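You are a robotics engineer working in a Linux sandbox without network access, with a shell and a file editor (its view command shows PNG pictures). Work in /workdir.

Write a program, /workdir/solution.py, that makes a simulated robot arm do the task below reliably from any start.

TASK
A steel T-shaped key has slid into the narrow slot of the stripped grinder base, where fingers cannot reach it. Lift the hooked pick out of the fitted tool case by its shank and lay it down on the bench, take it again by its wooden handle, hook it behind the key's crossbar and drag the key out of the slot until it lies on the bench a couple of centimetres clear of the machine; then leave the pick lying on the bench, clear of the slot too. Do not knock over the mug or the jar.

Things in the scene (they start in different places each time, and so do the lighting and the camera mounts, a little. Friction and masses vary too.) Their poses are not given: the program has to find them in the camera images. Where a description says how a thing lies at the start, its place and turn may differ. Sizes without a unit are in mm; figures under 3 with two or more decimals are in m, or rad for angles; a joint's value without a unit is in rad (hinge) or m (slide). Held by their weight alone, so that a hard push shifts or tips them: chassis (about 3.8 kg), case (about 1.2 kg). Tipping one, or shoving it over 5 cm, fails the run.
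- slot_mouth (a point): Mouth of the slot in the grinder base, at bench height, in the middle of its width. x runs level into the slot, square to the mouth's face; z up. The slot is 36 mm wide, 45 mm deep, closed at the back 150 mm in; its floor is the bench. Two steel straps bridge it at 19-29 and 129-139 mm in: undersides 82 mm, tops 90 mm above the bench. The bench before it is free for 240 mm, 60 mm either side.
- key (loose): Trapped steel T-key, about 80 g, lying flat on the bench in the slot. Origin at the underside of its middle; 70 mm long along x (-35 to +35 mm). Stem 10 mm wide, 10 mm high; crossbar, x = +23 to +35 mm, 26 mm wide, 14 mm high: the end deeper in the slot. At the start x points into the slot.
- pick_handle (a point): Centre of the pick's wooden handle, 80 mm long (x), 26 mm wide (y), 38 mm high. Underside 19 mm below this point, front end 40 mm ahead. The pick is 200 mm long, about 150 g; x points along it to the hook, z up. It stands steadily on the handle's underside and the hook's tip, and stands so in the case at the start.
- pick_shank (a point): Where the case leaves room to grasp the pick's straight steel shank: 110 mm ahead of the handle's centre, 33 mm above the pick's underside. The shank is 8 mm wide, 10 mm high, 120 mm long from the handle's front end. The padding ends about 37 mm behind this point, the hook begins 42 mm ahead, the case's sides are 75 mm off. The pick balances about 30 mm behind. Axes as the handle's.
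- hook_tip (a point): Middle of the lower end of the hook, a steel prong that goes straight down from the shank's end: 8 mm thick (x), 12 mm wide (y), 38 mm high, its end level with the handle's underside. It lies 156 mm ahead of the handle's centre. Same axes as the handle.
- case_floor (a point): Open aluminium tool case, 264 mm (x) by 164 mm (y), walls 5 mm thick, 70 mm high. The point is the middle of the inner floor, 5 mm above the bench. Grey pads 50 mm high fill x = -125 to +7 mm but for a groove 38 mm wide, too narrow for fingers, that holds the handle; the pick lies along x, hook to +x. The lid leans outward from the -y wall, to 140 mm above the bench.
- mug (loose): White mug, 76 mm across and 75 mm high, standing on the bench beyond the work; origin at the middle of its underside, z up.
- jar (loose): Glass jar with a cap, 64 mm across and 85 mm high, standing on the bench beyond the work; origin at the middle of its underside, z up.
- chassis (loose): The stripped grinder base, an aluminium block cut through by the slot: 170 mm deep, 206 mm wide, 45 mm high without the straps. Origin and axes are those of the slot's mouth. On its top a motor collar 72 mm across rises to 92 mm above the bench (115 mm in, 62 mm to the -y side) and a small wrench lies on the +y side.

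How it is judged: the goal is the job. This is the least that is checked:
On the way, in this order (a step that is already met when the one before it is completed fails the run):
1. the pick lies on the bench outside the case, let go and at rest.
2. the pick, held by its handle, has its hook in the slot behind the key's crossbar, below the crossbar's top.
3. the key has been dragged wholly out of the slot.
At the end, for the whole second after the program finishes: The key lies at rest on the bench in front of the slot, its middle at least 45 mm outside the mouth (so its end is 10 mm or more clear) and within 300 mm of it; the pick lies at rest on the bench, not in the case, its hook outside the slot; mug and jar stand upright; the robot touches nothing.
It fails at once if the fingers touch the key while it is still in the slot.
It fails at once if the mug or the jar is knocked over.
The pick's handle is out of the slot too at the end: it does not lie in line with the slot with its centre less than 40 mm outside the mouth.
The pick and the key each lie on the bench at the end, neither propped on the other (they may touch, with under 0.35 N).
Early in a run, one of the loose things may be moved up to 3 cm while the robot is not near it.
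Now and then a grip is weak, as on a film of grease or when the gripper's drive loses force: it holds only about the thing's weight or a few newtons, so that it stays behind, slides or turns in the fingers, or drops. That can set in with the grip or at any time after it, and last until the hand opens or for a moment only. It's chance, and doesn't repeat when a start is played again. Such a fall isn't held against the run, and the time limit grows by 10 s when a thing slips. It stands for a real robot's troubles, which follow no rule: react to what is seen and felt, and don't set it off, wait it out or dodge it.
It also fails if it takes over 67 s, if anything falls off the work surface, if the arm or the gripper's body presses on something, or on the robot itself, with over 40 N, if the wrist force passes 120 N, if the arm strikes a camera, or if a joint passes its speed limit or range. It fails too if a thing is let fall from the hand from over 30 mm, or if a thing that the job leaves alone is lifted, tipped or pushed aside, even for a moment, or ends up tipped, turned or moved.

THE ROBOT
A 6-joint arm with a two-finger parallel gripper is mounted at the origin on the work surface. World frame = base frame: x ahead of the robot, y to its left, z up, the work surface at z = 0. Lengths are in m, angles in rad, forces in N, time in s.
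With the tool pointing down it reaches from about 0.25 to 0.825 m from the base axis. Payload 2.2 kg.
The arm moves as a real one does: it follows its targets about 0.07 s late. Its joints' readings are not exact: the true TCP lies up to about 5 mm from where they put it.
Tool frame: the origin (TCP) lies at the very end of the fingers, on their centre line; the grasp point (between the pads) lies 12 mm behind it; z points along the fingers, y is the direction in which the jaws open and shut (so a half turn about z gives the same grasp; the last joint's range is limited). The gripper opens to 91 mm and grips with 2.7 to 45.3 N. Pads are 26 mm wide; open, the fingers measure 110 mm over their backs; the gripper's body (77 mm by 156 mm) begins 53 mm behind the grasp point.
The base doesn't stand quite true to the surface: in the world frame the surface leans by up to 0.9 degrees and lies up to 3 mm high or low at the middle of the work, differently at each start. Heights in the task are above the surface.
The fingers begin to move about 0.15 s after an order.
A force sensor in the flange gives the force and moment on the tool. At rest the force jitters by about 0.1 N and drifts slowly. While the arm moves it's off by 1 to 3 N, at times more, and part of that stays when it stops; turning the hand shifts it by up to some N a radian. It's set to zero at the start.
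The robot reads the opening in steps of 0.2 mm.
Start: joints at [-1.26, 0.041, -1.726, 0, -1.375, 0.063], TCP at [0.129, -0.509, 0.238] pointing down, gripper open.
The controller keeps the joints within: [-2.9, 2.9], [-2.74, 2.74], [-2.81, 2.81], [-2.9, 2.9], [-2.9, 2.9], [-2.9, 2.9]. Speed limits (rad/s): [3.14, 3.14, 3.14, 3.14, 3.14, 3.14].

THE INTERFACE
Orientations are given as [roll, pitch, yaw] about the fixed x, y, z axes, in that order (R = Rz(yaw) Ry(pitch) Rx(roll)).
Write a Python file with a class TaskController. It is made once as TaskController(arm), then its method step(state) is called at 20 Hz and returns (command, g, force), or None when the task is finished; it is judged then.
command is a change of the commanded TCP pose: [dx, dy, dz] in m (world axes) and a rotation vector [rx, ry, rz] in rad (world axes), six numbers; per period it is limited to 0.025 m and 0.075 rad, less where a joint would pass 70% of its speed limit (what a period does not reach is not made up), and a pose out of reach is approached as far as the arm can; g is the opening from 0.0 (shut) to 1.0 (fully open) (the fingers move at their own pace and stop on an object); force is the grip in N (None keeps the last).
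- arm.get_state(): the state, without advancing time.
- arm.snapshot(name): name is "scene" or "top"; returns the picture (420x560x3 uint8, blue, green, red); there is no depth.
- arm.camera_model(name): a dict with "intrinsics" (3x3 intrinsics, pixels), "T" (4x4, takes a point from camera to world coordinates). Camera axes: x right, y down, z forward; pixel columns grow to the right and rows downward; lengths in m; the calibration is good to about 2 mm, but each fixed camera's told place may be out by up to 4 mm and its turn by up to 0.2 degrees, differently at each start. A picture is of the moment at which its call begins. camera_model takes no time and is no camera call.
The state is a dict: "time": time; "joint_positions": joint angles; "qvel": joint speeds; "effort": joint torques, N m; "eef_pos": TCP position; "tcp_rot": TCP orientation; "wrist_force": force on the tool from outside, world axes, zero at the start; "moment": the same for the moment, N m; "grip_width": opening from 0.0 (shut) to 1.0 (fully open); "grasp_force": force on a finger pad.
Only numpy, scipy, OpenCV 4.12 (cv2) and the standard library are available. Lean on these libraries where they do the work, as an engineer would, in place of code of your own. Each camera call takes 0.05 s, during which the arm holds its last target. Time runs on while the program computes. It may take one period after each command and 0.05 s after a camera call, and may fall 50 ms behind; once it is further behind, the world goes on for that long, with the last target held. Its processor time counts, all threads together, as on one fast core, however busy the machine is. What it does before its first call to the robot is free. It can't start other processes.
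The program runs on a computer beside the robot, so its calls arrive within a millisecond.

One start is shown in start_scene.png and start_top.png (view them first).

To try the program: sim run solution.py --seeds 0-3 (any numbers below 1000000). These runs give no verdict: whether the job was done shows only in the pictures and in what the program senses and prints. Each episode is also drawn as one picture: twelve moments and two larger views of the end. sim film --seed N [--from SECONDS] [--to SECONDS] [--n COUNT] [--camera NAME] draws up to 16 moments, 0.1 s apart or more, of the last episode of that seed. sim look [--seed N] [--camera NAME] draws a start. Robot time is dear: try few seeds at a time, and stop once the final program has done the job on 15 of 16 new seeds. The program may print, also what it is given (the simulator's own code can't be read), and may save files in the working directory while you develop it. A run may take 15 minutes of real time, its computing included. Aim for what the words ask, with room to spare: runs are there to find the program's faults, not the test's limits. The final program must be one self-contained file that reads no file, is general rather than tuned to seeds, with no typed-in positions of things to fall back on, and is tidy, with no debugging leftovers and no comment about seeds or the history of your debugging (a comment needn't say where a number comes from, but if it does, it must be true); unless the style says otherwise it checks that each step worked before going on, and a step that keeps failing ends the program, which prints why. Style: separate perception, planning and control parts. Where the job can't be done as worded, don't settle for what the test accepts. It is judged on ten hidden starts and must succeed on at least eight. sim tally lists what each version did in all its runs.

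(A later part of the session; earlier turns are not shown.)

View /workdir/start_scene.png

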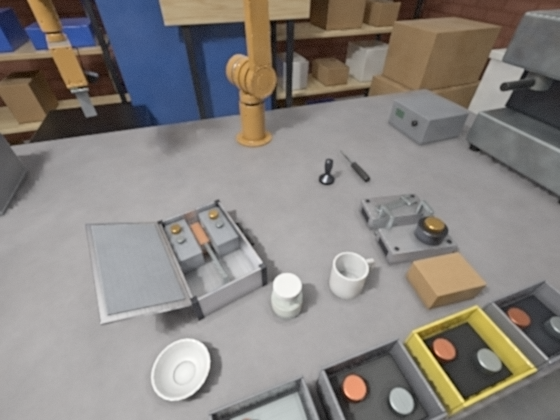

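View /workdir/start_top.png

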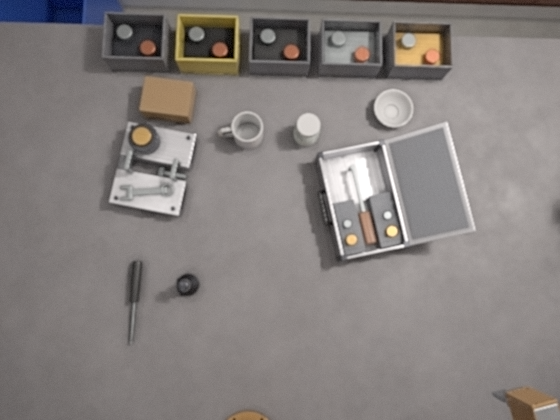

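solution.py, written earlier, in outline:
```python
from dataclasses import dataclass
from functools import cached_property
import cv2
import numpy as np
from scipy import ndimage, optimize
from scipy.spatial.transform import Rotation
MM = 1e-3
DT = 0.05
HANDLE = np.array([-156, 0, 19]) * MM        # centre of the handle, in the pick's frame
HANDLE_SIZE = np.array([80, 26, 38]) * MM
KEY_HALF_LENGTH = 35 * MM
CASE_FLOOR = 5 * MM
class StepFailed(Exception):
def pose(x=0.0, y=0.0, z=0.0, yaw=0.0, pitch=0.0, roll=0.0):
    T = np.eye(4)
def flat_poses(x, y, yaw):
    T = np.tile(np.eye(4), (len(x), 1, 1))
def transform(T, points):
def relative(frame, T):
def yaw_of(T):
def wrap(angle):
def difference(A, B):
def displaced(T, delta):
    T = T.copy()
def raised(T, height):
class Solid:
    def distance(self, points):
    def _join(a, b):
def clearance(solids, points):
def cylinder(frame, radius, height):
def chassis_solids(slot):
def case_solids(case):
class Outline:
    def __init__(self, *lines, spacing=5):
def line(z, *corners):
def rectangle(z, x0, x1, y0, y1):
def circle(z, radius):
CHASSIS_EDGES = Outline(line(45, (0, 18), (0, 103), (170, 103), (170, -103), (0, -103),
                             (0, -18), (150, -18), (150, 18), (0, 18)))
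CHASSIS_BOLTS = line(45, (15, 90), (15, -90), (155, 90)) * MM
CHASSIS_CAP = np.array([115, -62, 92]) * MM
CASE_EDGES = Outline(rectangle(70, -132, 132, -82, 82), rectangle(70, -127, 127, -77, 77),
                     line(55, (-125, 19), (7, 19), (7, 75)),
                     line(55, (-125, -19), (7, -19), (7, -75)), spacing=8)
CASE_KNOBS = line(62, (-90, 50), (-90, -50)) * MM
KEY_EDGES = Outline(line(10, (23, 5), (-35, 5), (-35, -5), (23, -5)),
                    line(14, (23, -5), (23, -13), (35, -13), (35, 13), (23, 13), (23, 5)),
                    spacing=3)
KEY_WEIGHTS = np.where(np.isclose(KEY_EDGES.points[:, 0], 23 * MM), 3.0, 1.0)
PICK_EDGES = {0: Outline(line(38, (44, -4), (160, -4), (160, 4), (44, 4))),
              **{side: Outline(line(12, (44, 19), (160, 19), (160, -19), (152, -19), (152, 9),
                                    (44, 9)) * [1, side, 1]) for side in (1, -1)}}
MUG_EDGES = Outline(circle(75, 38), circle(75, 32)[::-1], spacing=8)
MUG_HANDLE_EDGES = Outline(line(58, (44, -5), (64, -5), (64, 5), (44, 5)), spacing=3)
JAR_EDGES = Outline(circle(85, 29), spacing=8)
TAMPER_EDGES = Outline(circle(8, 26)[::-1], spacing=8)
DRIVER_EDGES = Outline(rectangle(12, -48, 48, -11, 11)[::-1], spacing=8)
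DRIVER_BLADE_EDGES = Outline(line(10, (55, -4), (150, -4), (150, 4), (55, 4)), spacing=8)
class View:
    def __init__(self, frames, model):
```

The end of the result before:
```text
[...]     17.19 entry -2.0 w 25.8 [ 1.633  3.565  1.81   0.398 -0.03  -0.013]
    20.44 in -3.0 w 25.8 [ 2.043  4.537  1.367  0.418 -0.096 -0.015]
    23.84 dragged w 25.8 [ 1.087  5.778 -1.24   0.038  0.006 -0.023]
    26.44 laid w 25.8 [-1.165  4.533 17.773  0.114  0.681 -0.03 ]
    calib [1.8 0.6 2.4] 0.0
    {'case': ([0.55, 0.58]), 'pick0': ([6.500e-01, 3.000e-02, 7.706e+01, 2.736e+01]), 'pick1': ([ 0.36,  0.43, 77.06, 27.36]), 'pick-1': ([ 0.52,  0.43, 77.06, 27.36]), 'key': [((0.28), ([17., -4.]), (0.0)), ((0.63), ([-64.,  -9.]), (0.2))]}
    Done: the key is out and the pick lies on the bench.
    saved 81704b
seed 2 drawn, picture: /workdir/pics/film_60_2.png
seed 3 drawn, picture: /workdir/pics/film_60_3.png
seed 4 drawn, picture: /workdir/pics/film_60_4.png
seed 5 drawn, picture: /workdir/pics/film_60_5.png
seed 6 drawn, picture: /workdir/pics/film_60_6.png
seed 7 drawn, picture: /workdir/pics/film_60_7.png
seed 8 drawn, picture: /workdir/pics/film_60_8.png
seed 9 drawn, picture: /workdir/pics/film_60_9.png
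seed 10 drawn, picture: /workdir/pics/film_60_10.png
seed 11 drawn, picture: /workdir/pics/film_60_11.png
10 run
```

```bash
cd /workdir; python3 show.py c2be78 13 27; cp a.png c.png; python3 show.py b88010 13 30; sim film --seed 10 --from 16.5 --to 24 --n 12
```

View /workdir/pics/film_60_10.png

View /workdir/c.png

View /workdir/a.png

```text
picture: /workdir/pics/part_0_10.png
```

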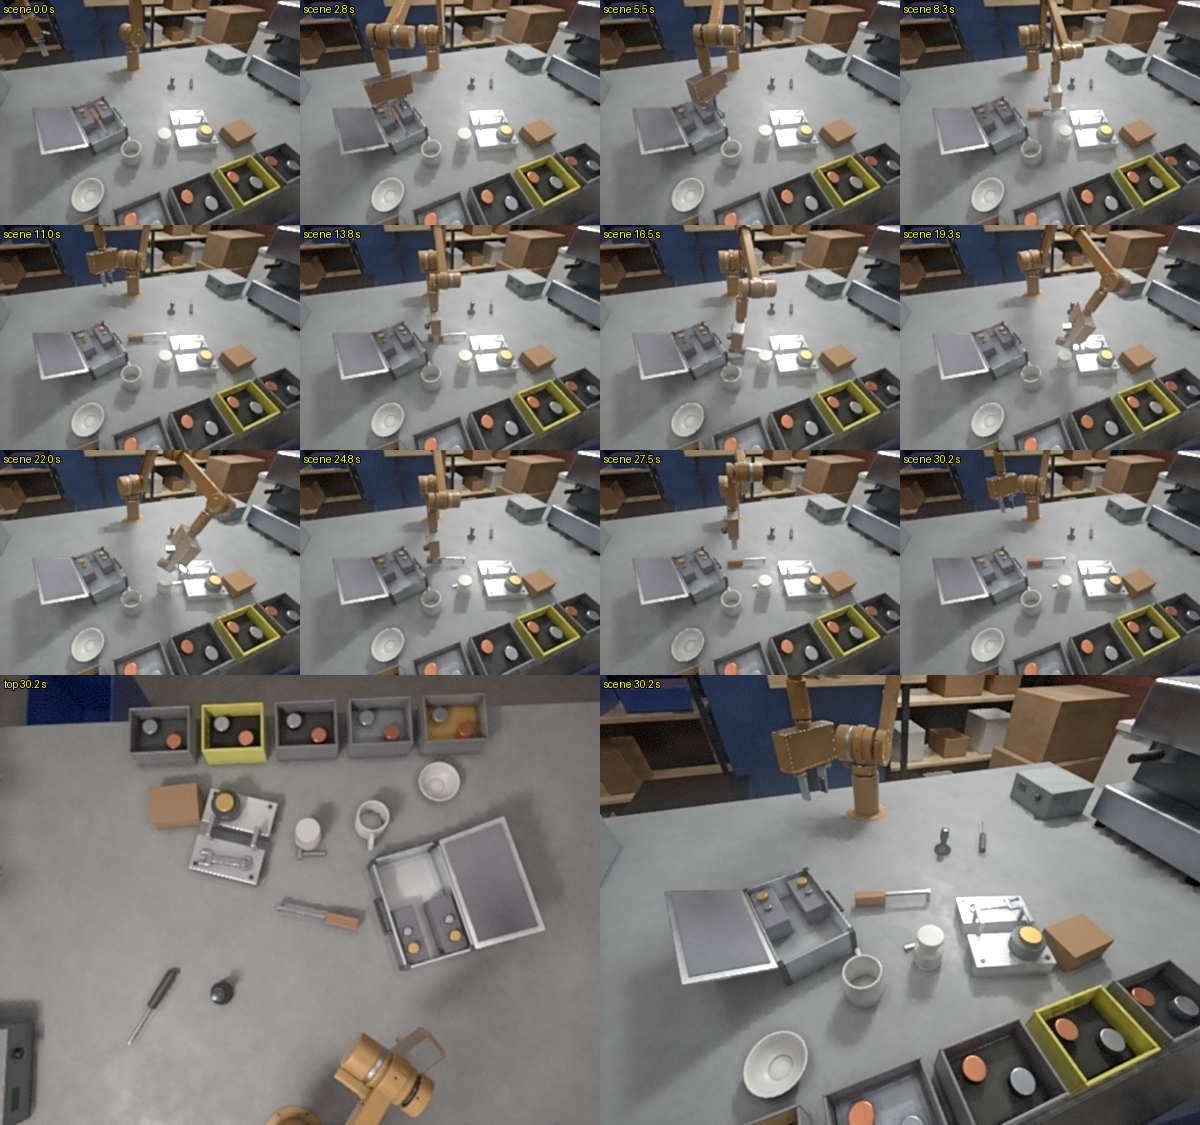

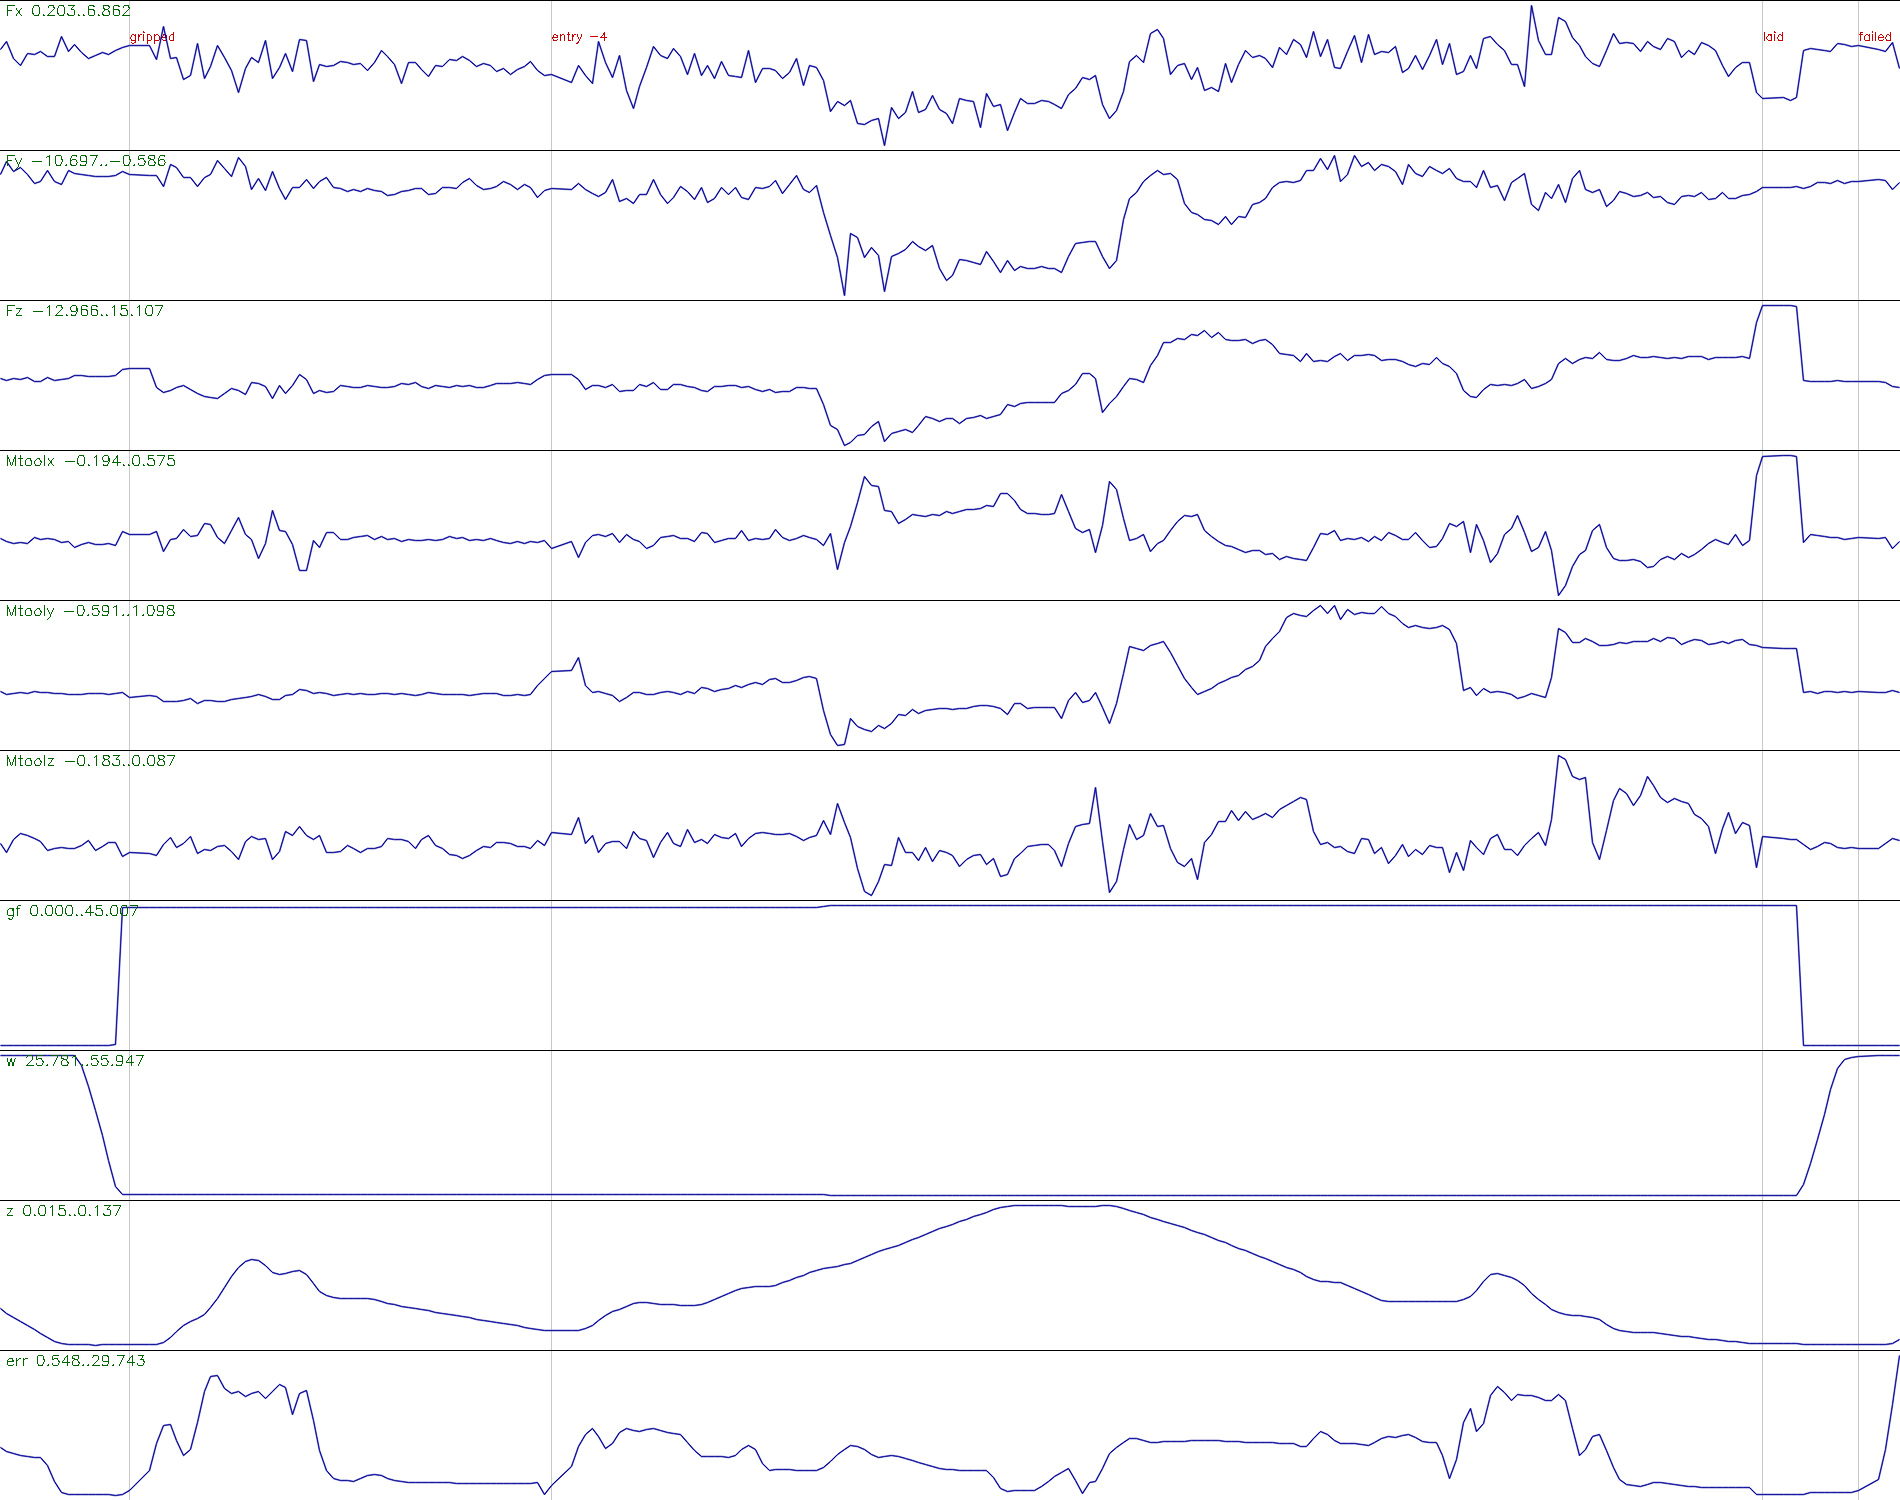

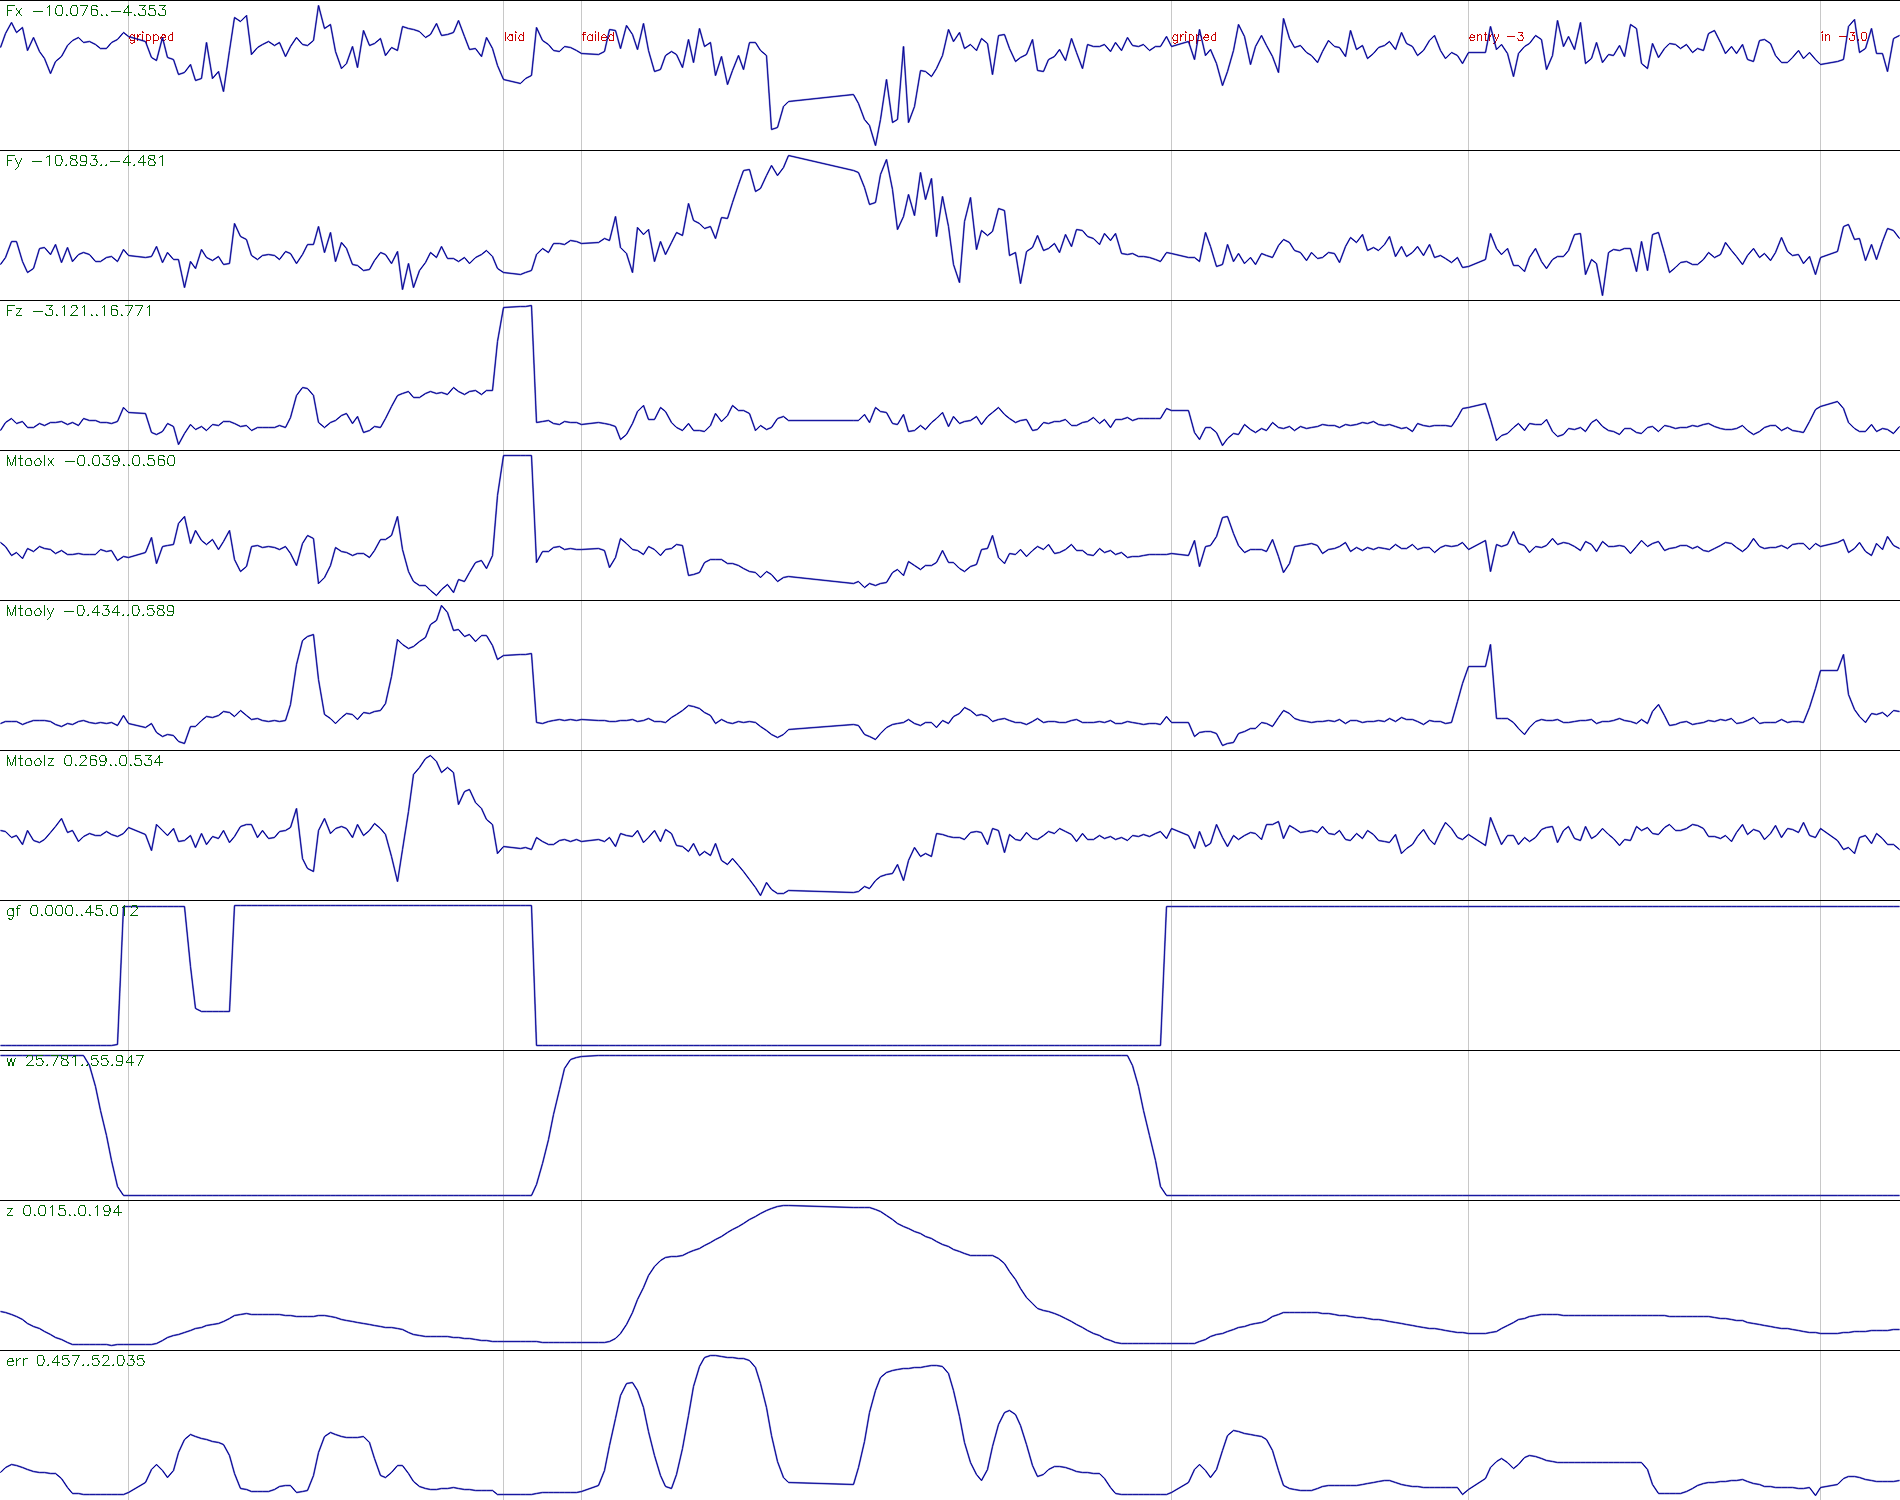

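```bash
cd /workdir; cat > t3.py <<'E'
from solution import *
import pickle,glob
Q=[];P=[]
for f in sorted(glob.glob('data/run_*.pkl')):
    R=pickle.load(open(f,'rb'));L=[l[0] for l in R['log']]
    weak=[round(s['time'],1) for a,s,b in zip(L,L[1:],L[2:]) if all(1<x['grasp_force']<40 for x in(a,s,b))]
    V=[View([v[2]],v[3]) for v in R['views']];S=[survey(V[0]),survey(V[-1])]
    mv=[np.round(np.linalg.norm(S[0].solids[i].frame[:2,3]-S[1].solids[i].frame[:2,3])*1e3) for i in(0,8,11,13,14)]
    print(f,weak,'moved chassis/case/mug/jar/tamper',np.array(mv))
    for s in L[::5]:
        if abs(s['joint_positions'][3])<.02:Q.append(s['joint_positions']);P.append(s['eef_pos'])
Q=np.array(Q);P=np.array(P);a=Q[:,1];b=a-Q[:,2];c=b-Q[:,4]
r=np.hypot(P[:,0],P[:,1]);one=np.ones(len(a))
A=np.vstack([np.c_[np.sin(a),np.sin(b),np.sin(c),0*a],np.c_[np.cos(a),np.cos(b),np.cos(c),one]]);x,res,*_=np.linalg.lstsq(A,np.r_[r,P[:,2]],rcond=None);print(x,np.std(A@x-np.r_[r,P[:,2]]))
l1,l2,l3,h=x
for r in(.35,.45,.55,.65):
  o=[]
  for t in(-55,-45,0,25,35,45):
    t_=np.radians(t);w=np.array([r-l3*np.sin(t_),.01+l3*np.cos(t_)-h]);d=np.linalg.norm(w)
    e=np.arccos(np.clip((d*d-l1*l1-l2*l2)/2/l1/l2,-1,1));q2=np.arctan2(*w)-np.arctan2(l2*np.sin(e),l1+l2*np.cos(e));o.append('%d: q3 %.2f q5 %.2f'%(t,-e,q2+e-np.pi+t_))
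  print(r,o)
R=pickle.load(open('data/run_c2be78.pkl','rb'));v=R['views'][2];sc=survey(View([v[2]],v[3]));k=find_key(sc,find_pick(sc));wi,wo=plan_stroke(sc,k,.01)
print([np.round(relative(sc.slot,s.frame)[:2,3]*1e3) for s in sc.solids[11:]])
print(np.array([Rotation.from_matrix(relative(sc.slot,T)[:3,:3]).as_euler('xyz',degrees=True)[1:] for T in wi+wo[1:]]).round().T)
E
OMP_NUM_THREADS=1 python3 t3.py
```

```text
data/run_11a640.pkl [] moved chassis/case/mug/jar/tamper [ 0.  4. 17.  0.  0.]
data/run_32029c.pkl [] moved chassis/case/mug/jar/tamper [ 0.  0.  0. 28.  1.]
data/run_4a788e.pkl [] moved chassis/case/mug/jar/tamper [ 0.  0. 16.  0.  0.]
data/run_4d8e9f.pkl [] moved chassis/case/mug/jar/tamper [ 0.  1. 23.  0.  0.]
data/run_713cc4.pkl [] moved chassis/case/mug/jar/tamper [ 0.  0. 20.  0.  0.]
data/run_81704b.pkl [] moved chassis/case/mug/jar/tamper [ 0.  2. 21.  2.  1.]
data/run_938866.pkl [] moved chassis/case/mug/jar/tamper [ 0.  0.  0. 24.  0.]
data/run_93bf15.pkl [] moved chassis/case/mug/jar/tamper [ 0.  0. 20.  0.  0.]
data/run_a9627a.pkl [] moved chassis/case/mug/jar/tamper [ 0.  2. 18.  1.  1.]
data/run_b3d52d.pkl [] moved chassis/case/mug/jar/tamper [ 0.  0. 24.  0.  1.]
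data/run_b88010.pkl [14.8, 14.8, 14.9, 14.9, 15.0, 15.0] moved chassis/case/mug/jar/tamper [ 0.  0. 20.  0.  1.]
data/run_c2be78.pkl [] moved chassis/case/mug/jar/tamper [39.  0.  0. 17.  0.]
[0.39093594 0.51915598 0.29955773 0.24893082] 0.0001799344079954096
0.35 ['-55: q3 -1.73 q5 -1.72', '-45: q3 -1.83 q5 -1.57', '0: q3 -2.39 q5 -0.89', '25: q3 -2.73 q5 -0.51', '35: q3 -2.87 q5 -0.36', '45: q3 -3.01 q5 -0.23']
0.45 ['-55: q3 -1.41 q5 -1.85', '-45: q3 -1.53 q5 -1.68', '0: q3 -2.13 q5 -0.89', '25: q3 -2.47 q5 -0.38', '35: q3 -2.59 q5 -0.15', '45: q3 -2.69 q5 0.12']
0.55 ['-55: q3 -1.01 q5 -2.02', '-45: q3 -1.17 q5 -1.83', '0: q3 -1.86 q5 -0.94', '25: q3 -2.21 q5 -0.38', '35: q3 -2.33 q5 -0.13', '45: q3 -2.43 q5 0.15']
0.65 ['-55: q3 -0.33 q5 -2.31', '-45: q3 -0.66 q5 -2.04', '0: q3 -1.56 q5 -1.02', '25: q3 -1.94 q5 -0.43', '35: q3 -2.07 q5 -0.17', '45: q3 -2.17 q5 0.10']
[array([-197., -108.]), array([-197., -108.]), array([-54., -44.]), array([ 72., 373.]), array([ 72., 373.]), array([215., 392.]), array([215., 392.]), array([-313.,  418.]), array([-313.,  418.])]
[[  6.   6.   6.   6.  12.  12.  42.  21.   9.   6.   6.   6.  12.]
 [-12.  -8.  -8.  -8.  -8.  -8.  -0.  -8.  -8.  -4.  -8.  -8. -12.]]
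```

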